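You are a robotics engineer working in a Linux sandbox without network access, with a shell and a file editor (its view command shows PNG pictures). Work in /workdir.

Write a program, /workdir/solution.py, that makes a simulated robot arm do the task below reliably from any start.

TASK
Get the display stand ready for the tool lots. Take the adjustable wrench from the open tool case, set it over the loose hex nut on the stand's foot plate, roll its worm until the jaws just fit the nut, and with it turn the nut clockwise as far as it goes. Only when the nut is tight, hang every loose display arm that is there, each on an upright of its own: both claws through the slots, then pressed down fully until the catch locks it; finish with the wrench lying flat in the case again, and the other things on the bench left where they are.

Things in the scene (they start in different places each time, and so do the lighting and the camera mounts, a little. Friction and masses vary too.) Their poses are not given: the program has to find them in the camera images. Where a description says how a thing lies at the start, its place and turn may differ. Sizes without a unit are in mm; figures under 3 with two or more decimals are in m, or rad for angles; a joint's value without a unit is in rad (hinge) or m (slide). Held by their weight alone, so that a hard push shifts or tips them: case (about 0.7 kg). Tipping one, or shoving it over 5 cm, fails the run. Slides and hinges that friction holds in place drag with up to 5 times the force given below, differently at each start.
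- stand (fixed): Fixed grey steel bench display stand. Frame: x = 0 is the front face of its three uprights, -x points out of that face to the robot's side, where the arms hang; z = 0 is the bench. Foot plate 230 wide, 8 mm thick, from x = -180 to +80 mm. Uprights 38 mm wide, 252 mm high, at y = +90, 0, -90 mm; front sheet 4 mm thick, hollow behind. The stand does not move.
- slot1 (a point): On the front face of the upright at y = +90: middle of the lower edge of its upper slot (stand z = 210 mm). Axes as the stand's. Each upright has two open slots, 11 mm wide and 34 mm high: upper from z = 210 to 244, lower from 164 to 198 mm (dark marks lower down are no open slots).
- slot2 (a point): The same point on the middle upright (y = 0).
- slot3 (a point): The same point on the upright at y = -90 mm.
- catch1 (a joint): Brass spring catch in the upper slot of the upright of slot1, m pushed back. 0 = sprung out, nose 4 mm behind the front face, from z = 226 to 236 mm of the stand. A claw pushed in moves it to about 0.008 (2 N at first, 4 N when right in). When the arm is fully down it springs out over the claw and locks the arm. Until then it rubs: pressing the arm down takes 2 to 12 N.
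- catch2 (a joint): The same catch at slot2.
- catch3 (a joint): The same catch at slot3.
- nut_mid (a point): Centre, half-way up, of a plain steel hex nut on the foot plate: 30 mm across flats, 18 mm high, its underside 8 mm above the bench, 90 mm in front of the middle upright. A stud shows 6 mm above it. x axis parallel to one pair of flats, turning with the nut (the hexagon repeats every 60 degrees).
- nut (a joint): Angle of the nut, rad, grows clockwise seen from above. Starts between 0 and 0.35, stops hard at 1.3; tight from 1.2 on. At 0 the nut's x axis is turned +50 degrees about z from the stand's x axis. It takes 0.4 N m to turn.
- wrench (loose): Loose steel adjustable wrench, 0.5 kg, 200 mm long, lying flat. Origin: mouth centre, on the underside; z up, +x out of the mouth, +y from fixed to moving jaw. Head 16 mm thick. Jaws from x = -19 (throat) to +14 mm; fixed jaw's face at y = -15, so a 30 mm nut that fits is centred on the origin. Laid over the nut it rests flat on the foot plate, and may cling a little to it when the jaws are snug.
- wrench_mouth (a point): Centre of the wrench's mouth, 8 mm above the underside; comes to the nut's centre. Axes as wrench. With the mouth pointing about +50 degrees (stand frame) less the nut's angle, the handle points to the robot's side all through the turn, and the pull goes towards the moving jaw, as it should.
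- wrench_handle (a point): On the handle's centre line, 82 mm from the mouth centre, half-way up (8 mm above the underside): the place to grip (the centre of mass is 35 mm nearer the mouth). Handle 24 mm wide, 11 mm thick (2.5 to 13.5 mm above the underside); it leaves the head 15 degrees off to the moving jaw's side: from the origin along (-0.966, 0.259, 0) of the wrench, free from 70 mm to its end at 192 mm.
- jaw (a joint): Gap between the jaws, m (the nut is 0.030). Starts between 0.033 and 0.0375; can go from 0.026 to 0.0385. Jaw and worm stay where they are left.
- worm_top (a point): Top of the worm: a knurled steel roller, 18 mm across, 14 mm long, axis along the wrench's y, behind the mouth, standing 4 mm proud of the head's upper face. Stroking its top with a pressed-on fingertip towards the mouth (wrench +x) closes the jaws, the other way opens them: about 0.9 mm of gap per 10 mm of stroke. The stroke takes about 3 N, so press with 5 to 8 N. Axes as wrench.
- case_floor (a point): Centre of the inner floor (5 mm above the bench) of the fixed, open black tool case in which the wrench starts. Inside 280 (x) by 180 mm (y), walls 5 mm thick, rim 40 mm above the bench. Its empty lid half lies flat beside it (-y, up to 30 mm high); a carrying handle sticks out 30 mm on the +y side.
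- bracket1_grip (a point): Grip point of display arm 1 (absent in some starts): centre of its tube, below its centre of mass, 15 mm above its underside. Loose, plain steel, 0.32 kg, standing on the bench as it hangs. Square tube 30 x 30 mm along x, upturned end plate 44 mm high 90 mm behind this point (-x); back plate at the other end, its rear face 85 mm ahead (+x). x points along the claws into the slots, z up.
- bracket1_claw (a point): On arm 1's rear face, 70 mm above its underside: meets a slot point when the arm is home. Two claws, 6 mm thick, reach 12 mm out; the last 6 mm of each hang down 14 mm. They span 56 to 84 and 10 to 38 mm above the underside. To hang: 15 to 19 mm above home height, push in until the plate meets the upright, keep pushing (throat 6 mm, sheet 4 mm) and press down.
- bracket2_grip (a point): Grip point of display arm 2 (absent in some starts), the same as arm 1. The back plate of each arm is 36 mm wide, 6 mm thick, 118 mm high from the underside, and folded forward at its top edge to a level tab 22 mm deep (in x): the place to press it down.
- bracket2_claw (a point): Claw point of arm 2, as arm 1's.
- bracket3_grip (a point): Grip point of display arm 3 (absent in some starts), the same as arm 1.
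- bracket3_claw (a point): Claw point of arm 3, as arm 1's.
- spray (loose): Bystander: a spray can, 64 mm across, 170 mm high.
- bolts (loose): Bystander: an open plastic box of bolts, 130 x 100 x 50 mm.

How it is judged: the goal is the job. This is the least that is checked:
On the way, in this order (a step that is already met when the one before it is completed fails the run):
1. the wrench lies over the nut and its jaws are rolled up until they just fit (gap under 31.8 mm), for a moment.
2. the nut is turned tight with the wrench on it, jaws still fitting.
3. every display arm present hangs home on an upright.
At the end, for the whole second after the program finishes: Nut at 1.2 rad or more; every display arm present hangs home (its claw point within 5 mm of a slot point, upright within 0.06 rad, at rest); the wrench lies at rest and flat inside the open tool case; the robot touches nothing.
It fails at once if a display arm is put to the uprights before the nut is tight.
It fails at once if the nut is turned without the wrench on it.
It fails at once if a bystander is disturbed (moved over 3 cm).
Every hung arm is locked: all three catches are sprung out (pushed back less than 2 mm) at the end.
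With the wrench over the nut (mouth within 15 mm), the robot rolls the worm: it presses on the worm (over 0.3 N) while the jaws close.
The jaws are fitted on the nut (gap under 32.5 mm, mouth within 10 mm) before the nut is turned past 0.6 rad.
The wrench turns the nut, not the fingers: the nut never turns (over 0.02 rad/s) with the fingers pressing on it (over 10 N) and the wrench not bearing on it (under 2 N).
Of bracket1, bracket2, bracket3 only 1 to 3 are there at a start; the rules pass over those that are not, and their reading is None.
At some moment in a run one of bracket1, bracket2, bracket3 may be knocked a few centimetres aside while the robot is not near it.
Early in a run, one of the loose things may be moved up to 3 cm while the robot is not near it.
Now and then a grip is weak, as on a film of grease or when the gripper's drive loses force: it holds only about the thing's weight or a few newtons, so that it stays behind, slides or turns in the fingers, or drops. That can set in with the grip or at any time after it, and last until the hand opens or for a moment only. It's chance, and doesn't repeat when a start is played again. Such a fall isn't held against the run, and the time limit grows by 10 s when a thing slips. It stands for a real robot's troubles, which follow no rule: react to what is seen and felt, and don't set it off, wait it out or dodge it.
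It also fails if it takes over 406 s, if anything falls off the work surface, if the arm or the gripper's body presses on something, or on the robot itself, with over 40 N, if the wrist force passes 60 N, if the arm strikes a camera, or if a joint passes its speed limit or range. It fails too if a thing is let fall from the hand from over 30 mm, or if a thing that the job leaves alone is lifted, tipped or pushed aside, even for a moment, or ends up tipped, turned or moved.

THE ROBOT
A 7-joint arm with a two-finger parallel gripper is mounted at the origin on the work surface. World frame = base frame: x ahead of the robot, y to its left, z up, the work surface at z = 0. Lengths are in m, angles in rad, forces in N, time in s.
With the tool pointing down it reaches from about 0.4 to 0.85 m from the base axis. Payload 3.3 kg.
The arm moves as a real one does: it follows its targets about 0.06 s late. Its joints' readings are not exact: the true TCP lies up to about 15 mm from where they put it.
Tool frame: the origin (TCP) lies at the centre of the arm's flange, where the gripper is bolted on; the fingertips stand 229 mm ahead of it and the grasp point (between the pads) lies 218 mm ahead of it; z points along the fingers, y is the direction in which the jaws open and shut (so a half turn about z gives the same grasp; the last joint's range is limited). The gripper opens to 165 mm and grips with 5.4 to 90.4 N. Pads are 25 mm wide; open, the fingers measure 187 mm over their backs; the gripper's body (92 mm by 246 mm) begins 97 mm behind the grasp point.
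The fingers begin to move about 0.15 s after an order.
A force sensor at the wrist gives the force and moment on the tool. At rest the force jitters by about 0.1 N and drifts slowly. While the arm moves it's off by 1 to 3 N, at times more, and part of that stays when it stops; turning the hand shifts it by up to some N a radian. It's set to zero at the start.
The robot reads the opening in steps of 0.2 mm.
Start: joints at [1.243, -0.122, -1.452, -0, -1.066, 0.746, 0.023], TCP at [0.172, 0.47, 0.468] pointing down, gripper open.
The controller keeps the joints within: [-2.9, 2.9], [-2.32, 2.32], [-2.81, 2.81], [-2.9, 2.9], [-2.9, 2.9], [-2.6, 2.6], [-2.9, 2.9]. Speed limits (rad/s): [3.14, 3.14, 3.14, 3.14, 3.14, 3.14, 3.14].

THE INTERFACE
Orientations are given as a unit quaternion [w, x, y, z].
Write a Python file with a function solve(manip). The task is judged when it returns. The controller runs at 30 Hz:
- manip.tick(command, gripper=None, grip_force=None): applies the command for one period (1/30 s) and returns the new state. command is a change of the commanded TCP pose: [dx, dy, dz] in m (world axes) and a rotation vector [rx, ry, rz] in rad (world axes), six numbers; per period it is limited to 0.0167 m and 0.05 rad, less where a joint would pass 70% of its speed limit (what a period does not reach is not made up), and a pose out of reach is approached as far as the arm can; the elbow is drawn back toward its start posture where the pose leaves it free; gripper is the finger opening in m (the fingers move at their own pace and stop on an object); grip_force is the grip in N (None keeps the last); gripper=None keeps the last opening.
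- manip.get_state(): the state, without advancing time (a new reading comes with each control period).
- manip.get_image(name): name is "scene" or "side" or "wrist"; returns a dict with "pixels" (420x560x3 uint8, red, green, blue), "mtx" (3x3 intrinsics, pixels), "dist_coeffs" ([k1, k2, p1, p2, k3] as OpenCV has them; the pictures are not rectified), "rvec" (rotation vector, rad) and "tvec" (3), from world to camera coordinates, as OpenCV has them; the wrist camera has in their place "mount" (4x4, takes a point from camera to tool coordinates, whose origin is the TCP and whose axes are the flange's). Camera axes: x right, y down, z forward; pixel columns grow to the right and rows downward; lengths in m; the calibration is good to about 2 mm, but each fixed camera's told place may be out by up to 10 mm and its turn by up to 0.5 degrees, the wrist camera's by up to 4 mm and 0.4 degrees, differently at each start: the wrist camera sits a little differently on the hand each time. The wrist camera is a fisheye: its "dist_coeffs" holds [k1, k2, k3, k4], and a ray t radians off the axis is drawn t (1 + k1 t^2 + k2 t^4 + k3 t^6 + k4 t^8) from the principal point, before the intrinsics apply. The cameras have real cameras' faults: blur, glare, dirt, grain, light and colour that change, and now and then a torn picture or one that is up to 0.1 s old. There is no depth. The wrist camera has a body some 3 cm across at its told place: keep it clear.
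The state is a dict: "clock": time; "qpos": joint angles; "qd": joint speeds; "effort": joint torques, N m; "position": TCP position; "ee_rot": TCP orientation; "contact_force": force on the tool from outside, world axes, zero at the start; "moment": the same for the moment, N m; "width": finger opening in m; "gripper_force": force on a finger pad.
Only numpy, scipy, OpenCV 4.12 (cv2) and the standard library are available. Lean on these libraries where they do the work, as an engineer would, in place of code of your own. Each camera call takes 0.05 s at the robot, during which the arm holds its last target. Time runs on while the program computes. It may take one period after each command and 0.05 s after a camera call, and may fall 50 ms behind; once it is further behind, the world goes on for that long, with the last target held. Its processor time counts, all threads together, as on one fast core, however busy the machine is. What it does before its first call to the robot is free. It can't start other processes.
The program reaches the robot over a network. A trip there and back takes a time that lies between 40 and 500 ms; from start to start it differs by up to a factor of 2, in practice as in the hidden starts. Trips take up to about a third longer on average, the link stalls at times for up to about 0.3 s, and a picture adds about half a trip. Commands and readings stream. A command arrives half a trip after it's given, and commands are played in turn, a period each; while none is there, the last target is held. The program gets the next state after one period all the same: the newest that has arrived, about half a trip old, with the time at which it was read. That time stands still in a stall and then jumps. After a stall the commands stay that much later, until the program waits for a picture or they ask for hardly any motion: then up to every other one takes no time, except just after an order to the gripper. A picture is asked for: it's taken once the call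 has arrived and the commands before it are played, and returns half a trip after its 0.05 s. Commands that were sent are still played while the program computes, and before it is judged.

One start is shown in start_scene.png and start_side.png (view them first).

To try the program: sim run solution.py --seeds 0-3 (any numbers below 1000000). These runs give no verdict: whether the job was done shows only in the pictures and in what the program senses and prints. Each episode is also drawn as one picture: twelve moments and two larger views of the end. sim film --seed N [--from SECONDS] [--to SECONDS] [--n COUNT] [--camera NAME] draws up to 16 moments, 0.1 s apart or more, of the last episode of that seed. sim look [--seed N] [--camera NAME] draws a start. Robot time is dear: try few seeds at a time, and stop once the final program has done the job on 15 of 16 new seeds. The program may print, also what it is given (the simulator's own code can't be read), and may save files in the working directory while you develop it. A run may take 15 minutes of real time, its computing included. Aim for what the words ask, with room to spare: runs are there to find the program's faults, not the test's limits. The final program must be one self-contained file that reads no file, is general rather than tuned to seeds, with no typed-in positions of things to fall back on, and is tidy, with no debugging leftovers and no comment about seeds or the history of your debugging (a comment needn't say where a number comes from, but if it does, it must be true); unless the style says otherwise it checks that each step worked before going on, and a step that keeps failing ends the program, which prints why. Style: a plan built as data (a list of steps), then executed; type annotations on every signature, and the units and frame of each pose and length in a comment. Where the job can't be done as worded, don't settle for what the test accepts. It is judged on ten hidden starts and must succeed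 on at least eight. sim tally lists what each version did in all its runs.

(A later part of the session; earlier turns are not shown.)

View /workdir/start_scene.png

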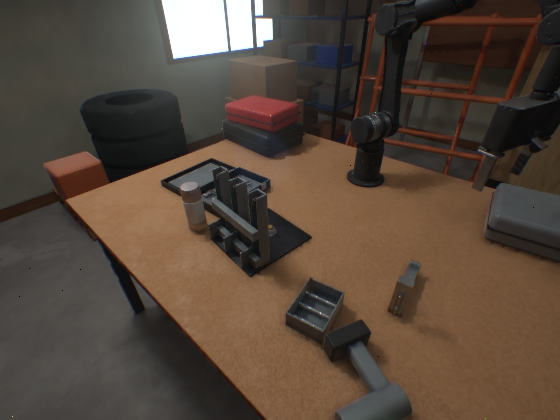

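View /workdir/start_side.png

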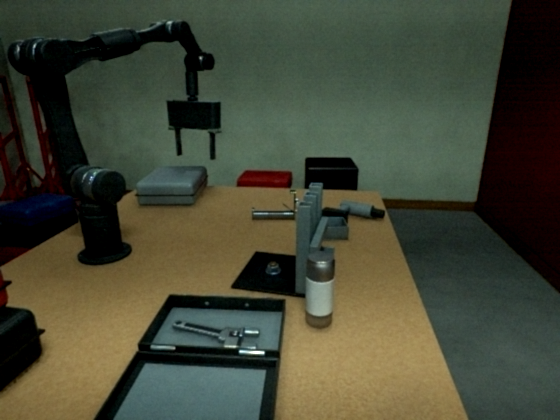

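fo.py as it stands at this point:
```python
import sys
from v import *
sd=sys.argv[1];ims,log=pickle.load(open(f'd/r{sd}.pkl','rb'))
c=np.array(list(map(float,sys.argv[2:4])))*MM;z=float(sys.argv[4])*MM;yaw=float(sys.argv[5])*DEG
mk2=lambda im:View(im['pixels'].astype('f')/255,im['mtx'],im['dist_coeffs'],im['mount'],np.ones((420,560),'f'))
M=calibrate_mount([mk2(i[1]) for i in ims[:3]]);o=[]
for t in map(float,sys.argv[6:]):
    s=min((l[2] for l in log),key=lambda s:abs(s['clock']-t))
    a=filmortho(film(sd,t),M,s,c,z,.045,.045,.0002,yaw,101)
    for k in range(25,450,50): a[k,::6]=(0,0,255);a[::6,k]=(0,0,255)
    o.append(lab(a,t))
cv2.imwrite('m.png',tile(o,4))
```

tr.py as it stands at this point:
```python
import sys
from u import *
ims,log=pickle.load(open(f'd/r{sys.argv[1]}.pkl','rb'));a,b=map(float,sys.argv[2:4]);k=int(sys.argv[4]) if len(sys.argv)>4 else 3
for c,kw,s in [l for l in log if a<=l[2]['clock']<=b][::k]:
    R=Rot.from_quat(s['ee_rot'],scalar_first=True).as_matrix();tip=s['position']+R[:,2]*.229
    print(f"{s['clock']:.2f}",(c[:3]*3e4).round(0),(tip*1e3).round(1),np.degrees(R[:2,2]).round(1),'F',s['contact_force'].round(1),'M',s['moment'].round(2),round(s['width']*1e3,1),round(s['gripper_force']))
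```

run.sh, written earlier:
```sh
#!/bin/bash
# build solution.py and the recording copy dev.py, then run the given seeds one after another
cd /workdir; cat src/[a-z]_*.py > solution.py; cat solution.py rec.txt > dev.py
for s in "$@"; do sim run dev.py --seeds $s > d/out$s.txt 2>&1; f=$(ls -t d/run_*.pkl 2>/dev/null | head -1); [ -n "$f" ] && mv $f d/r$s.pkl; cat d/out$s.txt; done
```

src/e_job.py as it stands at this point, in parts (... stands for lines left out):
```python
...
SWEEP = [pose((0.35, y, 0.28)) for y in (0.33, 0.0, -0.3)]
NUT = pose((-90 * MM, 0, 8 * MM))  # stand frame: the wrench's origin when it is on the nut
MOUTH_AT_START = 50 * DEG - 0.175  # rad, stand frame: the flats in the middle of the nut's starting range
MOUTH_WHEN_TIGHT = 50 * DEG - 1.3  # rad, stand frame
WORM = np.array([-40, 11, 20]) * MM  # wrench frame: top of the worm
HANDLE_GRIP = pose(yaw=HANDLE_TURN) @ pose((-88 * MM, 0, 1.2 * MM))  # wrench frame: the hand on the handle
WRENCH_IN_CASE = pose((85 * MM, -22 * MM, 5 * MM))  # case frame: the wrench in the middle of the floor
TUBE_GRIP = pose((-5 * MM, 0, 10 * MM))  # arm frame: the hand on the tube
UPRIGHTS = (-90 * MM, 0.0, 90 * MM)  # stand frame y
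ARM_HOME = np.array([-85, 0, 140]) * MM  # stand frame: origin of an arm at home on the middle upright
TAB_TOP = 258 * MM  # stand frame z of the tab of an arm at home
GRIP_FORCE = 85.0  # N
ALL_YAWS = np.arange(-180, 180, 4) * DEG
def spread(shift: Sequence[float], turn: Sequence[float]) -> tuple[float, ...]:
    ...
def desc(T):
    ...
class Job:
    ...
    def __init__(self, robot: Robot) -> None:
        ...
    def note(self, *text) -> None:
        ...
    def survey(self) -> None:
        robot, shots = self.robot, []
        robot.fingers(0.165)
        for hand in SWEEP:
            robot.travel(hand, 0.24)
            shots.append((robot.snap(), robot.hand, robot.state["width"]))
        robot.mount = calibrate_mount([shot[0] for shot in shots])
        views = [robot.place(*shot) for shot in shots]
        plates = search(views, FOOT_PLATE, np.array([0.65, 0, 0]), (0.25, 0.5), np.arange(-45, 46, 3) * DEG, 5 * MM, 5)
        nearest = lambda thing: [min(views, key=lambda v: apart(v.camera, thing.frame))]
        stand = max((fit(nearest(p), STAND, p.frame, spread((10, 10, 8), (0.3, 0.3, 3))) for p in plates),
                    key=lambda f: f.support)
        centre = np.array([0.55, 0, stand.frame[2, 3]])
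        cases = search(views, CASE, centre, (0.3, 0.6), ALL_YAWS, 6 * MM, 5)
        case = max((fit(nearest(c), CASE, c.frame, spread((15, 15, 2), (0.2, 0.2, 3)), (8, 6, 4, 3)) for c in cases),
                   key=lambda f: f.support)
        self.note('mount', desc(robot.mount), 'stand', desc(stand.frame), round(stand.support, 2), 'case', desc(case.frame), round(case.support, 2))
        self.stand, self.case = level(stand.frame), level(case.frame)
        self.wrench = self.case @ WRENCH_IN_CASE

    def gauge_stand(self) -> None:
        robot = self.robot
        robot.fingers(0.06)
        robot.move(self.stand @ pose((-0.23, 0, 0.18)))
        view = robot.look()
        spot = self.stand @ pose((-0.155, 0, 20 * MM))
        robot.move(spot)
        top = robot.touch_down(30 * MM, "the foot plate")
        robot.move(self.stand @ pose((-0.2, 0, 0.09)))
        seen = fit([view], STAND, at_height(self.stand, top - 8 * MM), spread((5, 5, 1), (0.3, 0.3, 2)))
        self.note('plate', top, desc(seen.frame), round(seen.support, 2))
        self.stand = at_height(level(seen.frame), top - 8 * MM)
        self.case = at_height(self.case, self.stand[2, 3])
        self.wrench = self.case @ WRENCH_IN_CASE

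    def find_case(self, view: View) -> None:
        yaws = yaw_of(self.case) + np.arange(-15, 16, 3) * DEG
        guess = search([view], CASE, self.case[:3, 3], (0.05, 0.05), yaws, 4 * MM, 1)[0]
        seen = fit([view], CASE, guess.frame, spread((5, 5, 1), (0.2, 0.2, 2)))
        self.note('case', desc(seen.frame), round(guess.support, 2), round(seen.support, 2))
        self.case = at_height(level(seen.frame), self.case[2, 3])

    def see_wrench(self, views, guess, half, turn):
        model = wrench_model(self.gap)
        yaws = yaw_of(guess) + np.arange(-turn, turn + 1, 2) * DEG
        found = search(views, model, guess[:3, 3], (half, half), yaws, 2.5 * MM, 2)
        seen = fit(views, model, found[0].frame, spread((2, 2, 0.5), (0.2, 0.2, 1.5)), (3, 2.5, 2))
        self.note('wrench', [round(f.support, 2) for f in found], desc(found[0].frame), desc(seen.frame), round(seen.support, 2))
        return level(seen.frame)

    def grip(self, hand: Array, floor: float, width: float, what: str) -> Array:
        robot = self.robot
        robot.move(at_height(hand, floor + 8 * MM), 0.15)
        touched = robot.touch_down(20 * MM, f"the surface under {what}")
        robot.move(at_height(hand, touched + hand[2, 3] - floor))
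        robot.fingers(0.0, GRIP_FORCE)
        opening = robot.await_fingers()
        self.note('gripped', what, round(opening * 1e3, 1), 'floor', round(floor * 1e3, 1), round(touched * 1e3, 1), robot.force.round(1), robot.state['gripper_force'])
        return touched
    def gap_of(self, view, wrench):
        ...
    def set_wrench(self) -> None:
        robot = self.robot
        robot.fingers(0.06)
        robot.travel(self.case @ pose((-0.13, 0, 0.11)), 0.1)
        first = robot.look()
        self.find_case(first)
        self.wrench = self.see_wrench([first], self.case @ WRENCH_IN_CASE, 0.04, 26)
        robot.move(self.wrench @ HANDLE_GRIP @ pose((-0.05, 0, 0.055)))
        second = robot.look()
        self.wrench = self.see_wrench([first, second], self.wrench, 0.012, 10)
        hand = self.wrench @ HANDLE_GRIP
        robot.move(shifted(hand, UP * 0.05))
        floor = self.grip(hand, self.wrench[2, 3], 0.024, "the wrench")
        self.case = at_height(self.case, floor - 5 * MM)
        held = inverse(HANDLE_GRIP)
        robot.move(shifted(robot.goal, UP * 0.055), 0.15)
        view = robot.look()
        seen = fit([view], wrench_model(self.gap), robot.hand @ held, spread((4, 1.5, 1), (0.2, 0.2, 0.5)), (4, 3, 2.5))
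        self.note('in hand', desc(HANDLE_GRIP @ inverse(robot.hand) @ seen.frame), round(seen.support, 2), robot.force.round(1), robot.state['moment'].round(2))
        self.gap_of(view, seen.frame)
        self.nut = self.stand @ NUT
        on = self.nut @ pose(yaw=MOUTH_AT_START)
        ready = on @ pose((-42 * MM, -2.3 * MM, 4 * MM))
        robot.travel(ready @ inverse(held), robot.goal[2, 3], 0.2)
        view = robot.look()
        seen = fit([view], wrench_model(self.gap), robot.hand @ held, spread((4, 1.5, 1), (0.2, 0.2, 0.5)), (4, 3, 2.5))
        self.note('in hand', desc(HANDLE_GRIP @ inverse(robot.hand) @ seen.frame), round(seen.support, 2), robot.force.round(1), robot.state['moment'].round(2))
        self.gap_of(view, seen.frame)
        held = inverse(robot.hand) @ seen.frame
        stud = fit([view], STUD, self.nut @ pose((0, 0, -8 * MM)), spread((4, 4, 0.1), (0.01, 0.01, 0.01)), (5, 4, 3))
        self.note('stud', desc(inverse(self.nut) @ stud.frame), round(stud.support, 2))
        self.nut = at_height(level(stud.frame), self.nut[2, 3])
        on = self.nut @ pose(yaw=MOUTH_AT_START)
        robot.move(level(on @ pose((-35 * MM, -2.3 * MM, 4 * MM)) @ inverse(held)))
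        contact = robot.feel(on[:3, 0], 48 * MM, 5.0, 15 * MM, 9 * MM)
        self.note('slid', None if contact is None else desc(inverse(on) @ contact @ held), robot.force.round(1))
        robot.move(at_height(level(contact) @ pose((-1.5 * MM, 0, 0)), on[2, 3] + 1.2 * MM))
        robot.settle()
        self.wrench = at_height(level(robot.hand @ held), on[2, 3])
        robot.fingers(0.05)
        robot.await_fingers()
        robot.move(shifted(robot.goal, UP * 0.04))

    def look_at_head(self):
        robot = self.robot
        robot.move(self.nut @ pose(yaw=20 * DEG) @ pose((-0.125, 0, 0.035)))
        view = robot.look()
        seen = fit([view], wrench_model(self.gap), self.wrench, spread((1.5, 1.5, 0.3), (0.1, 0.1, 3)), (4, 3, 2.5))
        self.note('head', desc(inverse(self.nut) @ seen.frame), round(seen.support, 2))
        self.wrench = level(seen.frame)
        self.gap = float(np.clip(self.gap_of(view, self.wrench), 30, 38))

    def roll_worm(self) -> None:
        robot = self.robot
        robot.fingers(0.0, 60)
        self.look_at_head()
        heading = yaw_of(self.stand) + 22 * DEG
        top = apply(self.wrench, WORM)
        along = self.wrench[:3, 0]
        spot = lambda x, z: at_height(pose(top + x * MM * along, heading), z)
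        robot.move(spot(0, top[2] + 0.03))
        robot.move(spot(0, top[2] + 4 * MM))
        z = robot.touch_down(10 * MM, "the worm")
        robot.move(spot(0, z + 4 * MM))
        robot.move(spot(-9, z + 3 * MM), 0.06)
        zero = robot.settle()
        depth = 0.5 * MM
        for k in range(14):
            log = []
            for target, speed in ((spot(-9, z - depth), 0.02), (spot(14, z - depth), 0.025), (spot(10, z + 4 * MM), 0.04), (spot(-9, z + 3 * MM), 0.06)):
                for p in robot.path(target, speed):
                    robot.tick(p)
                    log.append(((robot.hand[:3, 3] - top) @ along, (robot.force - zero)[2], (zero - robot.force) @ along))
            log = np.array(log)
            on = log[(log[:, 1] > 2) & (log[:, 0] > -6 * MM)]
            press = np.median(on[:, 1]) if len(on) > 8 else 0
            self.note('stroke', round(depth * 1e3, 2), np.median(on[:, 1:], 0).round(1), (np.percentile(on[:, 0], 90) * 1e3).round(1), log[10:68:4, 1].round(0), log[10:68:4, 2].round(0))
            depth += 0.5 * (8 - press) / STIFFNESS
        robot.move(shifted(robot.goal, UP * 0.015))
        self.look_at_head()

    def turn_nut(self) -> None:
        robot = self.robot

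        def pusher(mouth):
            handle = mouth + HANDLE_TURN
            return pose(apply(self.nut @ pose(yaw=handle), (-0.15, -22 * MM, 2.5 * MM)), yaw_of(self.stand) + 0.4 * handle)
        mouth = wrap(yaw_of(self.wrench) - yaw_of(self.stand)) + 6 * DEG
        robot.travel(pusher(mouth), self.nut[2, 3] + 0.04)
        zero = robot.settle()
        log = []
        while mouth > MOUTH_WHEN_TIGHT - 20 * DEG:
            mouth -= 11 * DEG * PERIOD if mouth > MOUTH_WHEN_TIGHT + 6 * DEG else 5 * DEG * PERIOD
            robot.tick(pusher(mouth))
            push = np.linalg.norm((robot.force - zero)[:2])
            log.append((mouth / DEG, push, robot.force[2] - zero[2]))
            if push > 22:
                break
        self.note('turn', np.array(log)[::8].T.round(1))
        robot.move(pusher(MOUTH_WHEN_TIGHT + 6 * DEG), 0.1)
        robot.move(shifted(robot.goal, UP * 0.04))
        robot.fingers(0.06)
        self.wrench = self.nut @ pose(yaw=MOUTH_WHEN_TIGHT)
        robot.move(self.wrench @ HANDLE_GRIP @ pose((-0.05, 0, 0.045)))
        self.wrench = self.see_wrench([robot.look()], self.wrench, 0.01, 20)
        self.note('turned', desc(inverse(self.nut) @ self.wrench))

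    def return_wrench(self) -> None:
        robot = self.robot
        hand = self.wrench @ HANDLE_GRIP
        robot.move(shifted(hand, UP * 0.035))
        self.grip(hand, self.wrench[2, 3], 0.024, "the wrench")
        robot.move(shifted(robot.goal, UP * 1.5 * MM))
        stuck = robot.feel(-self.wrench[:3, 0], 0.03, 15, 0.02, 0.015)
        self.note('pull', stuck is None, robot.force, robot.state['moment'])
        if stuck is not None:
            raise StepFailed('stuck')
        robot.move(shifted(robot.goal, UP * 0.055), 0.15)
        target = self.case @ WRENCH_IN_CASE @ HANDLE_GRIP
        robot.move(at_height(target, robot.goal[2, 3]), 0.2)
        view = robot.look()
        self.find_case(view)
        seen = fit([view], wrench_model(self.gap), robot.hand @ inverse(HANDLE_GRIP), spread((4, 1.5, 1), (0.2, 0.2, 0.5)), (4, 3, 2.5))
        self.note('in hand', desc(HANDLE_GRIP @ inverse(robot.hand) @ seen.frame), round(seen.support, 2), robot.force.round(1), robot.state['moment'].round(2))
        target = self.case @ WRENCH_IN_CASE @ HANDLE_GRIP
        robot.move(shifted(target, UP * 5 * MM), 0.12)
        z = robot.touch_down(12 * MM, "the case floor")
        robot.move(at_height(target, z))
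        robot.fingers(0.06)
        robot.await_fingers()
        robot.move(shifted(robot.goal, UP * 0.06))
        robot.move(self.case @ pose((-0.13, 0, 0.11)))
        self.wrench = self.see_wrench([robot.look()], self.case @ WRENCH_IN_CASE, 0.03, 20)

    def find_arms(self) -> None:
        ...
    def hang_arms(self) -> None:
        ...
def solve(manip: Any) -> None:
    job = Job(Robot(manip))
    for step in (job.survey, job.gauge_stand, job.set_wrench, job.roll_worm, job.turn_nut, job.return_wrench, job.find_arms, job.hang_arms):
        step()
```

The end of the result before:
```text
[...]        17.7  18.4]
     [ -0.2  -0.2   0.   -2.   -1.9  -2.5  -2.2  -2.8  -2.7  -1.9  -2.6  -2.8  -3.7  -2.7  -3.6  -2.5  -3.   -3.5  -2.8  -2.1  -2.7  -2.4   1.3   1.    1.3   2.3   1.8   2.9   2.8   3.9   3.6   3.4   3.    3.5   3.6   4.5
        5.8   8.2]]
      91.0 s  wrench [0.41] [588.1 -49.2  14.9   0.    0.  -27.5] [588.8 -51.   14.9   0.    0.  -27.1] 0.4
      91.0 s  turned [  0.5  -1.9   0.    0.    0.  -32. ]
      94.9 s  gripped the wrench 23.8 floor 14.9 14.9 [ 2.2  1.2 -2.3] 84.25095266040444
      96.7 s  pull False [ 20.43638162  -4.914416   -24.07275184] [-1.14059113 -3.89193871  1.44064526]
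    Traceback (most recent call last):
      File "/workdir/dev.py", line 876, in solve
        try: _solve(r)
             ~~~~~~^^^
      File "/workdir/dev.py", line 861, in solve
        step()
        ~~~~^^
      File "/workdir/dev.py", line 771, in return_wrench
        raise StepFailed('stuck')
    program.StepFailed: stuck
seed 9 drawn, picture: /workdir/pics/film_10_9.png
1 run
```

```bash
cd /workdir; python3 - <<'E'
s=open('src/e_job.py').read()
s=s.replace('''        robot.move(self.stand @ pose((-0.2, 0, 0.09)))
''','''        robot.move(self.stand @ pose((-0.155, 0, 0.045)))
''').replace('''        self.wrench = self.case @ WRENCH_IN_CASE

    def find_case''','''        self.wrench = self.case @ WRENCH_IN_CASE

    def gauge_nut(self) -> None:
        robot = self.robot
        view = robot.look()
        stud = fit([view], STUD, self.stand @ NUT @ pose((0, 0, -8 * MM)), spread((3, 3, 0.1), (0.01, 0.01, 0.01)), (5, 4, 3))
        self.note('stud', desc(inverse(self.stand @ NUT) @ stud.frame), round(stud.support, 2))
        self.nut = at_height(level(stud.frame), (self.stand @ NUT)[2, 3])
        res = []
        for h in (-10, -30):
            pinch = self.nut @ pose(yaw=h * DEG) @ twist(np.array([1 * MM, 0, 6 * MM, 0, (-12 if h == -10 else -15) * DEG, 0]))
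            if h == -10:
                robot.move(shifted(pinch, UP * 0.035))
            robot.move(pinch)
            zero = robot.settle()
            robot.fingers(0.02, 7)
            w = robot.await_fingers()
            self.note('pinch', h, w, 30 - np.degrees(np.arccos(min(1, w / 0.03464))), (robot.force - zero).round(1), robot.state['gripper_force'], robot.state['moment'].round(2))
            res.append(30 * DEG - np.arccos(min(1, w / 0.03464)))
            robot.fingers(0.06)
            robot.await_fingers()
        self.flats = 40 * DEG + (res[1] - res[0]) / 2
        self.note('flats', self.flats / DEG)
        robot.move(shifted(pinch, UP * 0.04))
        robot.move(self.stand @ pose((-0.18, 0, 0.1)))

    def find_case''')
s=s.replace("pose(yaw=MOUTH_AT_START)","pose(yaw=self.flats)").replace("job.gauge_stand,","job.gauge_stand, job.gauge_nut,").replace("job.turn_nut,","job.turn_nut, job.loosen,")
a=s.index("    def look_at_head");b=s.index("    def turn_nut")
s=s[:a]+'''    def look_at_head(self):
        robot = self.robot
        robot.move(self.nut @ pose(yaw=20 * DEG) @ pose((-0.125, 0, 0.035)))
        view = robot.look()
        seen = fit([view], wrench_model(self.gap), self.wrench, spread((1.5, 1.5, 0.3), (0.1, 0.1, 3)), (4, 3, 2.5))
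        self.note('head', desc(inverse(self.nut) @ self.wrench), desc(inverse(self.nut) @ seen.frame), round(seen.support, 2))

    def strokes(self, sense, count):
        robot = self.robot
        mouth = wrap(yaw_of(self.wrench) - yaw_of(self.stand))
        heading = yaw_of(self.stand) + np.clip(mouth, -22 * DEG, 22 * DEG)
        top = apply(self.nut @ pose(yaw=mouth), (-37.5 * MM, 10 * MM, 20 * MM))
        along = self.wrench[:3, 0] * sense
        spot = lambda x, z: at_height(pose(top + x * MM * along, heading), z)
        robot.fingers(0.0, 60)
        robot.move(spot(0, top[2] + 0.02))
        robot.await_fingers()
        robot.move(spot(0, top[2] + 3 * MM))
        z = robot.touch_down(10 * MM, "the worm")
        robot.move(spot(0, z + 4 * MM))
        robot.move(spot(-9, z + 3 * MM), 0.06)
        zero = robot.settle()
        depth = (0.6 if sense > 0 else 1.6) * MM
        for k in range(count):
            log = []
            for target, speed in ((spot(-9, z - depth), 0.02), (spot(14, z - depth), 0.025), (spot(10, z + 4 * MM), 0.04), (spot(-9, z + 3 * MM), 0.06)):
                for p in robot.path(target, speed):
                    robot.tick(p)
                    log.append(((robot.hand[:3, 3] - top) @ along, (robot.force - zero)[2], (zero - robot.force) @ along))
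            log = np.array(log)
            on = log[(log[:, 1] > 2) & (log[:, 0] > -6 * MM)]
            press = np.median(on[:, 1]) if len(on) > 8 else 0
            self.note('stroke', round(depth * 1e3, 2), round((z - top[2]) * 1e3, 1), np.median(on[:, 1:], 0).round(1), log[10:78:4, 1].round(0), log[10:78:4, 2].round(0))
            depth += 0.5 * (8 - press) / STIFFNESS
        robot.move(shifted(robot.goal, UP * 0.015))

    def roll_worm(self) -> None:
        self.look_at_head()
        self.strokes(1, 7)
        self.look_at_head()

    def loosen(self) -> None:
        robot = self.robot
        self.strokes(-1, 3)
        robot.fingers(0.06)
        robot.move(self.wrench @ HANDLE_GRIP @ pose((-0.05, 0, 0.045)))
        self.wrench = self.see_wrench([robot.look()], self.wrench, 0.02, 20)

'''+s[b:]
s=s.replace("""        robot.fingers(0.06)
        self.wrench = self.nut @ pose(yaw=MOUTH_WHEN_TIGHT)""","""        self.wrench = self.nut @ pose(yaw=MOUTH_WHEN_TIGHT)""")
s=s.replace("""        robot.move(shifted(robot.goal, UP * 1.5 * MM))
        stuck = robot.feel(-self.wrench[:3, 0], 0.03, 15, 0.02, 0.015)""","""        stuck = robot.feel(UP, 0.028, 15, 0.02, 0.01)""").replace("""            raise StepFailed('stuck')
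        robot.move(shifted(robot.goal, UP * 0.055), 0.15)""","""            raise StepFailed('stuck')
        robot.move(shifted(robot.goal, UP * 0.03), 0.15)""")
open('src/e_job.py','w').write(s)
E
./run.sh 9
```

```text
seed 9: ran (222.74 s, 0.7 s of it while the program computed)
  peaks (forces smoothed over 0.04 s; joint_speed as a share of its limit): {'wrist_N': 27.36, 'joint_speed': 0.47}
  printed:
       6.2 s  mount [-69.9   6.   19.4 -12.5  -0.2 -89.9] stand [679.5 -38.5   7.6  -0.2  -0.1   4.7] 0.65 case [ 485.5 -398.4    3.2    0.2    0.     4.9] 0.66
      13.1 s  plate 0.01495126589694798 [677.7 -41.    7.   -0.4  -0.2   5. ] 0.61
      13.8 s  stud [ 0.1 -0.5 -8.   0.   0.   0. ] 0.72
      15.9 s  pinch -10 0.030668 2.2927590866920227 [-0.8  7.6  2.1] 6.9940183887774765 [1.91 0.43 0.28]
      18.7 s  pinch -30 0.032964 12.104143398451154 [ 2.3  6.4 -0.7] 6.999410476582959 [ 1.66 -0.04  0.43]
      19.6 s  flats 44.905692155879564
      23.0 s  case [ 482.3 -400.6    5.9    0.1    0.     5.3] 0.91 0.54
      23.0 s  wrench [0.59, 0.31] [ 571.5 -417.1   12.     0.     0.     5.3] [ 570.5 -417.7   12.     0.    -0.     6.1] 0.56
      24.3 s  wrench [0.53] [ 571.  -417.2   12.     0.     0.     6.1] [ 569.8 -417.5   12.    -0.     0.     6.3] 0.55
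      28.2 s  gripped the wrench 23.5 floor 12.0 12.8 [-2.2 -1.8 -1.9] 83.9290605496808
      29.5 s  in hand [ 3.5  0.5 -0.  -0.   0.   0.1] 0.23 [-0.3 -0.5 -5.6] [-0.03  0.21 -0.02]
      29.5 s  gap 39.56 0.6 0.72 [0.1 0.7] [-0.4  5.3]
      32.8 s  in hand [ 3.4  0.1  0.  -0.   0.   0.1] 0.49 [ 0.  -0.6 -5.5] [-0.17  0.16 -0.02]
      32.8 s  gap 34.79 0.62 0.4 [0.4 0.1] [-0.3 -0.1]
      32.8 s  stud [ 1.7 -0.4 -8.   0.   0.   0. ] 0.72
      36.8 s  slid [ 3.  -2.5  4.3  0.   0.2 -0. ] [-4.3 -4.7 -3.8]
      40.1 s  head [ 4.1 -0.2  0.   0.   0.  44.9] [ 4.3  0.3  0.   0.   0.  46.8] 0.35
      47.1 s  stroke 0.6 -0.2 [9.8 4.3] [ 0.  0.  1.  1.  7.  8. 10. 10. 11. 10. 10. 10.  9.  9.  9.  1.  0.] [-0.  0.  0.  0.  0.  2.  5.  5.  4.  5.  5.  4.  4.  4.  4. -1.  0.]
      49.9 s  stroke 0.45 -0.2 [9.5 5.6] [ 1.  1.  1.  1.  5.  8.  8.  9. 10.  9.  9. 10. 10. 10.  9.  3.  0.] [-0.  0. -0.  0.  2.  2.  5.  6.  6.  6.  6.  6.  6.  6.  5.  3. -1.]
      52.7 s  stroke 0.32 -0.2 [10.4  7.4] [ 1.  1.  1.  1.  3.  7.  9.  9. 10. 10. 11. 11. 10. 11. 10.  2.  0.] [ 0.  0.  0.  0.  1.  2.  5.  6.  7.  7.  8.  8.  7.  7.  7.  1. -0.]
      55.5 s  stroke 0.12 -0.2 [9.2 6.8] [ 1.  0. -1. -0.  6.  6.  8.  8.  8.  9. 10.  9.  9. 10.  8.  0.  0.] [0. 0. 0. 0. 2. 2. 6. 6. 6. 7. 7. 7. 7. 7. 6. 2. 0.]
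      58.3 s  stroke 0.02 -0.2 [8.7 6.6] [ 0.  1.  0.  0.  3.  6.  7.  8.  8.  9.  9.  9. 10.  9.  9.  9.  7.] [-0. -0. -0.  0.  2.  2.  6.  6.  6.  7.  6.  8.  7.  7.  7.  6.  6.]
      61.0 s  stroke -0.04 -0.2 [6.6 4.1] [0. 1. 1. 1. 0. 5. 6. 6. 7. 7. 8. 7. 7. 7. 6. 2. 1.] [ 1. -0. -0.  0.  0.  2.  5.  4.  4.  4.  4.  5.  5.  4.  3.  2. -0.]
      63.8 s  stroke 0.08 -0.2 [7.4 4.6] [ 1.  0.  1.  1.  3.  6.  7.  8.  8.  8.  8.  8.  7.  7.  6. -1.  0.] [ 2. -0.  0. -0.  1.  4.  6.  4.  6.  5.  5.  5.  4.  5.  4.  0. -0.]
      65.4 s  head [ 4.1 -0.2  0.   0.   0.  44.9] [ 4.7 -0.2  0.   0.   0.  46.5] 0.44
      77.7 s  turn [[ 50.5  47.6  44.7  41.7  38.8  35.9  32.9  30.   27.1  24.1  21.2  18.3  15.3  12.4   9.5   6.5   3.6   0.7  -2.3  -5.2  -8.1 -11.1 -14.  -16.9 -19.3 -20.6 -21.9 -23.3 -24.6 -25.9 -27.3 -28.6 -29.9 -31.3 -32.6 -33.9
      -35.3 -36.6 -37.9 -39.3 -40.6]
     [  0.1   0.5   1.5   2.2   2.4   6.6   6.9   6.6   6.5   7.9   6.1   6.4   7.1   6.9   7.2   7.9   8.7   9.6   9.2   9.6   8.9   9.2   8.8  12.1  11.8  12.   11.7  12.1  12.9  13.   12.5  12.7  11.1  11.9  12.8  12.9
       13.3  14.6  17.   16.7  21. ]
     [ -0.1  -0.5   0.3   0.9   0.   -1.4  -0.7  -1.6  -1.6  -1.2  -1.6  -1.4  -1.1  -2.3  -1.9  -1.9  -1.8  -1.3  -2.3  -1.1  -1.2  -1.7  -1.4   2.    1.6   3.2   2.6   2.7   2.9   3.4   3.4   3.4   2.6   3.6   3.2   4.2
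        3.9   4.7   6.7   7.9   9.6]]
      80.3 s  wrench [0.4] [589.7 -51.6  15.    0.    0.  -33.5] [590.8 -51.1  15.   -0.    0.  -31.7] 0.44
      80.3 s  turned [  0.9  -2.    0.    0.    0.  -36.7]
      87.6 s  stroke 1.6 -0.5 [8.1 4.4] [ 0.  0. -0.  3.  8.  9.  8.  7.  9.  9.  9.  8.  8.  8.  8.  8.  1.] [0. 0. 1. 1. 0. 2. 4. 4. 5. 3. 3. 4. 5. 5. 5. 5. 0.]
      90.5 s  stroke 1.59 -0.5 [6.9 4.6] [-0.  0. -0.  1.  6. 10.  9.  7.  6.  7.  8.  8.  7.  7.  6.  4. -1.] [ 1.  0. -0.  0.  1.  1.  3.  4.  6.  6.  5.  5.  4.  4.  4.  4.  0.]
      93.4 s  stroke 1.68 -0.5 [7.9 4.5] [-0. -0.  1.  5.  9.  9.  9.  7.  8.  8.  8. 10.  8.  8.  8.  4.  0.] [-0. -0.  0. -0.  1.  2.  3.  5.  5.  5.  4.  4.  4.  5.  5.  5. -0.]
      95.1 s  wrench [0.38, 0.08] [590.8 -48.6  15.    0.    0.  -29.7] [588.8 -47.8  15.    0.   -0.  -29.3] 0.47
      98.9 s  gripped the wrench 23.5 floor 15.0 14.9 [ 1.3 -0.  -2.8] 84.96778199072651
     101.5 s  pull True [-0.97315538 -0.16955668 -5.81865384] [ 0.1453968   0.09658809 -0.00585819]
     105.8 s  case [ 483.9 -390.6    7.5    0.1   -0.     4.9] 0.65 0.75
     105.8 s  in hand [-3.1  1.6  0.2 -0.  -0.  -0. ] 0.4 [-0.5 -0.  -5.8] [-0.01  0.2  -0.02]
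     111.7 s  wrench [0.56, 0.35] [ 567.9 -407.8   12.8    0.     0.     2.9] [ 567.3 -407.1   12.8   -0.     0.     4.2] 0.59
     117.1 s  arms [(1.0, 536.0, 334.0, -12.0), (0.96, 492.0, 234.0, -4.0), (0.95, 492.0, 454.0, 0.0), (0.69, 588.0, 322.0, -12.0), (0.53, 792.0, 498.0, -112.0), (0.53, 672.0, 282.0, 148.0), (0.52, 800.0, 518.0, 64.0), (0.48, 656.0, 294.0, -24.0), (0.43, 616.0, 62.0, 4.0), (0.43, 516.0, 10.0, 96.0)]
     118.7 s  arm [0.83, 0.72] [489. 234.   7.   0.   0.  -4.] [489.6 235.1   7.   -0.   -0.   -3.9] 0.61
     123.1 s  gripped the arm 29.7 floor 7.0 6.9 [-0.9  0.2 -3.1] 84.48823571205139
     128.3 s  in hand [-1.6  0.6 -0.  -0.1 -0.   0.2] 0.5 [-0.7 -0.3 -3.2] [-0.03  0.   -0.01]
     128.3 s  stand [ -1.5 -86.8 199.3  -0.2  -0.3   0.1] 0.53
     132.1 s  pushed [-1.6  0.4 16.7  0.1  0.3 -0. ] [-1.6  0.3 16.9  0.1  1.  -0. ] [ 6.  0. 17.  0. -0. -0.] [-14.5   0.8   6.4]
     138.7 s  lowered None [-1.  -1.   0.2 -0.1  0.9 -0.3] [ 6.  0. -4.  0. -0. -0.] [-15.2  -0.6  12.5]
     149.0 s  pressed [ 0.1  0.   0.1 -0.2 -0.5  0. ]
     153.9 s  arm [0.87, 0.74] [536. 334.   7.   0.   0. -12.] [536.7 334.4   7.   -0.   -0.  -11.9] 0.64
     158.2 s  gripped the arm 29.7 floor 7.0 7.6 [-1.  -0.4 -2.4] 84.5033597946167
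     163.7 s  in hand [-3.   0.2  0.  -0.  -0.   0.1] 0.41 [-0.4 -0.3 -3. ] [-0.03 -0.02 -0.01]
     163.7 s  stand [ -1.2   3.3 199.3  -0.4  -0.4  -0.8] 0.5
     167.3 s  pushed [-1.  -0.5 16.6  0.   0.3 -0.2] [-1.  -0.4 16.7  0.   0.8 -0.2] [ 5.2  0.  17.   0.  -0.  -0. ] [-13.1  -1.3   4.3]
     174.1 s  lowered None [-0.5 -0.3  0.2  0.   0.7 -0.2] [ 5.2  0.  -4.   0.  -0.  -0. ] [-15.1  -0.7  12.2]
     184.1 s  pressed [ 0.  -0.3  0.  -0.1 -0.4  0. ]
     189.0 s  arm [0.9, 0.75] [492. 454.   7.   0.   0.   0.] [490.9 454.6   7.    0.   -0.    0.3] 0.64
     193.2 s  gripped the arm 29.7 floor 7.0 7.9 [-0.5 -0.3 -2.6] 84.4155764579773
     198.7 s  in hand [-0.   0.3  0.  -0.  -0.   0.1] 0.22 [-0.4 -0.2 -2.9] [-0.03 -0.01 -0.01]
     198.7 s  stand [ -0.1  94.  199.7  -0.4  -0.1  -0.2] 0.41
     202.6 s  pushed [ 2.7 -0.2 16.7 -0.   0.3 -0. ] [ 2.6 -0.2 16.7 -0.   0.8 -0. ] [ 9.2  0.  17.  -0.   0.   0. ] [-14.   -0.8   6.2]
     209.2 s  lowered None [ 3.3  0.8  0.1 -0.1  0.7  0.1] [ 9.2  0.  -4.  -0.   0.   0. ] [-15.1  -0.7  12.5]
     218.8 s  pressed [ 0.1  0.1  0.  -0.  -0.4  0. ]
seed 9 drawn, picture: /workdir/pics/film_11_9.png
1 run
```

```bash
cd /workdir; python3 fo.py 9 587.4 -49 31 4.9 39.8 65.1 68.3 70 73 77.3 80 94.8; python3 tr.py 9 129 141 5 | cut -c1-120
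```

View /workdir/m.png

View /workdir/pics/film_11_9.png

```text
129.00 [0. 0. 0.] [ 576.2 -137.6  173.9] [0. 0.] F [ 0.1 -0.9 -3.2] M [-0.03 -0.01 -0.02] 29.7 84
129.17 [0. 0. 0.] [ 576.2 -136.8  173.9] [0. 0.] F [-0.5 -0.7 -3.3] M [-0.02  0.   -0.01] 29.7 84
129.34 [0. 0. 0.] [ 575.9 -137.8  173.9] [0. 0.] F [-1.1 -0.3 -3.7] M [-0.04  0.   -0.03] 29.7 84
129.45 [12.  1.  0.] [ 575.9 -138.2  173.9] [ 0. -0.] F [-0.7 -0.1 -3.7] M [-0.05  0.   -0.01] 29.7 84
129.68 [12.  1.  0.] [ 575.8 -138.4  173.9] [ 0. -0.] F [-0.8 -0.  -3.7] M [-0.05  0.   -0.  ] 29.7 84
129.84 [12.  1.  0.] [ 576.3 -138.5  174.1] [ 0. -0.] F [-1.4  0.3 -3.2] M [-0.03  0.03 -0.01] 29.7 84
129.97 [12.  1.  0.] [ 577.3 -138.8  174.1] [-0.  0.] F [-0.6  0.1 -3.4] M [-0.04  0.03 -0.01] 29.7 84
130.18 [12.  1.  0.] [ 580.  -138.5  174. ] [-0. -0.] F [-0.8 -0.8 -3.3] M [-0.02  0.01 -0.02] 29.7 84
130.32 [12.  1.  0.] [ 582.  -137.9  174. ] [ 0. -0.] F [-0.1 -0.5 -3.7] M [-0.04  0.01 -0.02] 29.7 84
130.47 [12.  1.  0.] [ 583.9 -137.5  173.9] [-0. -0.] F [-0.5 -0.8 -3.1] M [-0.03  0.01 -0.03] 29.7 84
130.67 [12.  1.  0.] [ 586.2 -137.2  174. ] [ 0. -0.] F [-0.7 -0.6 -3.9] M [-0.02  0.01 -0.01] 29.7 84
130.83 [12.  1.  0.] [ 586.4 -136.8  173.9] [-0.3  0. ] F [-2.6 -0.5 -3.6] M [-0.1   0.31 -0.06] 29.7 84
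131.01 [12.  1.  0.] [ 588.6 -136.7  173.7] [-0.2  0. ] F [-2.5 -1.  -3.8] M [-0.04  0.43  0.01] 29.7 84
131.18 [12.  1.  0.] [ 591.  -136.7  173.6] [-0.2  0. ] F [-3.5 -0.4 -3.4] M [-0.07  0.57 -0.  ] 29.7 84
131.31 [12.  1.  0.] [ 592.8 -136.6  173.6] [-0.2  0. ] F [-4.1 -0.4 -3.4] M [-0.07  0.69  0.02] 29.7 84
131.49 [12.  1.  0.] [ 594.  -136.3  173.6] [-0.3  0. ] F [-7.3 -0.5 -1.7] M [-0.12  1.28  0.  ] 29.7 84
131.68 [0. 0. 0.] [ 594.1 -136.1  173.7] [-0.5  0.1] F [-10.7  -0.5   0.2] M [-0.13  1.97  0.01] 29.7 84
131.82 [0. 0. 0.] [ 594.  -136.2  173.7] [-0.8  0. ] F [-13.7  -0.1   1.7] M [0.03 2.46 0.02] 29.7 84
131.97 [0. 0. 0.] [ 594.1 -136.2  173.8] [-0.9  0. ] F [-15.7   0.5   3. ] M [0.15 2.86 0.05] 29.7 85
132.13 [  0.   0. -12.] [ 594.  -136.3  173.8] [-1.  0.] F [-15.4   0.5   2.7] M [0.13 2.85 0.03] 29.7 85
132.34 [  0.   0. -12.] [ 594.1 -136.2  173.8] [-1.  0.] F [-15.5   0.4   2.7] M [0.15 2.85 0.03] 29.7 85
132.50 [  0.   0. -12.] [ 594.  -136.2  173.8] [-1.  0.] F [-15.5   0.5   3. ] M [0.14 2.85 0.05] 29.7 85
132.66 [0. 0. 0.] [ 594.2 -136.   173.6] [-0.9  0.1] F [-15.6   0.7   2.6] M [0.38 2.68 0.36] 29.7 85
132.82 [0. 0. 0.] [ 594.3 -135.7  172.6] [-0.9  0.1] F [-17.1   1.1   6.7] M [0.2  2.85 0.07] 29.7 85
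133.01 [0. 0. 0.] [ 594.4 -135.8  172.3] [-0.9  0.1] F [-17.1   0.9   7.4] M [0.22 2.87 0.08] 29.7 85
133.17 [  0.   0. -12.] [ 594.4 -136.   171.4] [-0.9  0. ] F [-16.7   0.8   6.4] M [0.21 2.84 0.07] 29.7 85
133.33 [0. 0. 0.] [ 594.4 -136.   171.1] [-0.9  0. ] F [-16.6   1.2   7.1] M [0.22 2.84 0.07] 29.7 85
133.49 [0. 0. 0.] [ 594.4 -136.2  170.3] [-0.9  0. ] F [-16.6   1.    6.6] M [0.2  2.82 0.07] 29.7 85
133.66 [0. 0. 0.] [ 594.4 -136.3  169.9] [-0.9 -0. ] F [-16.4   0.7   6.7] M [0.21 2.82 0.06] 29.7 85
133.82 [0. 0. 0.] [ 594.5 -136.4  169.3] [-0.9 -0. ] F [-16.2   0.8   6.6] M [0.2  2.8  0.07] 29.7 85
134.01 [0. 0. 0.] [ 594.5 -136.5  168.8] [-0.9 -0. ] F [-16.2   0.8   6.6] M [0.19 2.8  0.07] 29.7 85
134.17 [0. 0. 0.] [ 594.5 -136.6  168.3] [-0.9 -0. ] F [-16.4   0.9   6.5] M [0.2  2.82 0.08] 29.7 85
134.33 [0. 0. 0.] [ 594.5 -136.7  167.9] [-0.9 -0.1] F [-16.7   0.9   7.7] M [0.22 2.8  0.09] 29.7 85
134.51 [0. 0. 0.] [ 594.5 -136.8  167.3] [-0.9 -0.1] F [-16.    0.3   6.6] M [0.14 2.77 0.05] 29.7 85
134.67 [0. 0. 0.] [ 594.5 -136.9  166.8] [-0.9 -0.1] F [-16.2   0.7   6.9] M [0.12 2.81 0.05] 29.7 85
134.82 [0. 0. 0.] [ 594.5 -136.9  166.4] [-0.9 -0.1] F [-16.1   0.7   6.7] M [0.1  2.8  0.04] 29.7 85
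135.01 [0. 0. 0.] [ 594.6 -137.   165.7] [-0.9 -0.1] F [-16.1   0.3   6.5] M [0.06 2.78 0.01] 29.7 85
135.18 [  0.   0. -12.] [ 594.6 -137.   165.4] [-0.9 -0.1] F [-16.    0.3   6.8] M [0.04 2.78 0.02] 29.7 85
135.32 [0. 0. 0.] [ 594.6 -137.   165.1] [-0.9 -0.1] F [-16.4  -0.4   7.5] M [0.04 2.84 0.01] 29.7 85
135.51 [0. 0. 0.] [ 594.6 -137.1  164.5] [-0.9 -0.1] F [-16.2  -0.1   6.9] M [0.03 2.8  0.03] 29.7 85
135.68 [  0.   0. -12.] [ 594.6 -137.1  164. ] [-0.9 -0.1] F [-16.4  -0.3   7.2] M [0.03 2.8  0.02] 29.7 85
135.84 [  0.   0. -12.] [ 594.6 -137.1  163.6] [-0.9 -0.1] F [-16.4  -0.1   7. ] M [0.01 2.81 0.01] 29.7 85
135.98 [0. 0. 0.] [ 594.6 -137.1  162.8] [-0.9 -0.1] F [-16.5  -0.4   6.4] M [-0.01  2.77  0.01] 29.7 85
136.17 [0. 0. 0.] [ 594.7 -137.1  162.4] [-0.9 -0.1] F [-16.1  -0.5   6.6] M [-0.02  2.79  0.01] 29.7 85
136.34 [  0.   0. -12.] [ 594.6 -137.2  161.8] [-0.9 -0.1] F [-15.9  -0.6   6.9] M [-0.04  2.81  0.01] 29.7 85
136.51 [0. 0. 0.] [ 594.7 -137.2  161.3] [-0.9 -0.1] F [-16.3  -0.4   6. ] M [-0.03  2.77  0.02] 29.7 85
136.68 [0. 0. 0.] [ 594.7 -137.2  160.7] [-0.9 -0.1] F [-16.   -0.9   6.1] M [-0.07  2.79  0.03] 29.7 85
136.83 [0. 0. 0.] [ 594.7 -137.3  160.3] [-0.8 -0.1] F [-16.3  -0.7   6.5] M [-0.04  2.81  0.01] 29.7 85
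136.99 [0. 0. 0.] [ 594.7 -137.3  159.7] [-0.9 -0.1] F [-15.8  -1.1   6.1] M [-0.08  2.78  0.02] 29.7 85
137.15 [0. 0. 0.] [ 594.7 -137.3  159. ] [-0.9 -0.1] F [-15.4  -1.2   6.1] M [-0.1   2.84 -0.02] 29.7 85
137.32 [0. 0. 0.] [ 594.8 -137.3  158.7] [-0.9 -0.1] F [-15.3  -0.9   6.5] M [-0.11  2.87 -0.01] 29.7 85
137.47 [0. 0. 0.] [ 594.7 -137.4  157.8] [-0.9 -0.1] F [-15.2  -1.1   6.4] M [-0.13  2.83 -0.01] 29.7 85
137.47 [0. 0. 0.] [ 594.7 -137.4  157.8] [-0.9 -0.1] F [-15.2  -1.1   6.4] M [-0.13  2.83 -0.01] 29.7 85
137.82 [0. 0. 0.] [ 594.7 -137.4  157.5] [-0.9 -0.1] F [-15.5  -1.    6.7] M [-0.13  2.84 -0.01] 29.7 85
137.99 [0. 0. 0.] [ 594.8 -137.4  157.2] [-0.8 -0.1] F [-16.1  -0.8   8.9] M [-0.1   2.91  0.02] 29.7 85
138.17 [0. 0. 0.] [ 594.7 -137.4  157.2] [-0.8 -0.1] F [-16.  -1.   9.] M [-0.09  2.92  0.01] 29.7 85
138.34 [0. 0. 0.] [ 594.8 -137.4  157.2] [-0.8 -0.1] F [-16.1  -1.    8.9] M [-0.11  2.92  0.02] 29.7 85
138.51 [0. 0. 0.] [ 594.8 -137.4  157.2] [-0.8 -0.1] F [-16.   -0.9   8.8] M [-0.1   2.91  0.02] 29.7 85
138.66 [0. 0. 0.] [ 594.8 -137.4  157.2] [-0.8 -0.1] F [-16.2  -0.9   8.8] M [-0.09  2.93  0.02] 29.7 85
138.82 [-20.  -5.  12.] [ 594.7 -137.4  157.2] [-0.8 -0.1] F [-16.1  -0.9   8.9] M [-0.1   2.9   0.01] 29.7 85
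139.01 [-24.  -6.  15.] [ 594.8 -137.4  157.2] [-0.8 -0.1] F [-16.1  -0.8   8.8] M [-0.1   2.92  0.02] 29.7 85
139.18 [0. 0. 0.] [ 594.8 -137.5  157.2] [-0.7 -0.1] F [-12.8  -0.2   5.5] M [0.08 2.29 0.01] 29.7 85
139.34 [0. 0. 0.] [ 594.8 -137.4  157.3] [-0.3 -0.1] F [-6.1 -1.3 -3.7] M [-0.29  1.26 -0.  ] 29.7 85
139.50 [0. 0. 0.] [ 594.5 -137.1  157.3] [-0.3 -0. ] F [-5.9 -0.6 -3. ] M [0.   1.27 0.14] 29.8 40
139.68 [0. 0. 0.] [ 600.2 -137.4  158.5] [ 0.6 -0.2] F [-0.6  0.2 -0.1] M [-0.01  0.04  0.  ] 52.8 0
139.84 [0. 0. 0.] [ 599.3 -137.   158.3] [ 0.5 -0.1] F [-0.2  0.2 -0.4] M [-0.03  0.02  0.01] 54.9 0
140.01 [ 0.  0. 33.] [ 597.9 -137.1  157.7] [ 0.4 -0.1] F [-0.2 -0.2 -0.3] M [-0.02  0.01 -0.01] 54.9 0
140.16 [  0.   0. 268.] [ 597.2 -137.6  157.4] [ 0.4 -0.1] F [-0.5 -0.6 -0.1] M [-0.04  0.02 -0.02] 54.9 0
140.34 [  0.   0. 322.] [ 593.5 -137.2  162.6] [-0.2  0.1] F [-1.4  0.  -3.5] M [-0.03  0.04 -0.  ] 54.9 0
140.51 [  0.   0. 196.] [ 594.6 -137.4  200.2] [-0.  0.] F [-0.1 -0.8 -1. ] M [-0.01  0.03 -0.01] 54.9 0
140.67 [82.  9. -5.] [ 594.  -137.2  249.7] [0.1 0. ] F [-3.   1.2  3.1] M [-0.02  0.02  0.  ] 54.9 0
140.83 [224.  26. -15.] [ 596.3 -137.8  291.8] [ 0.6 -0.1] F [ 0.1 -0.2  2.1] M [-0.01  0.01 -0.01] 54.9 0
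141.00 [163.  19. -11.] [ 597.9 -137.7  296.4] [-0.2  0.1] F [-1.5 -0.7  0.3] M [ 0.04  0.3  -0.01] 54.9 0
```

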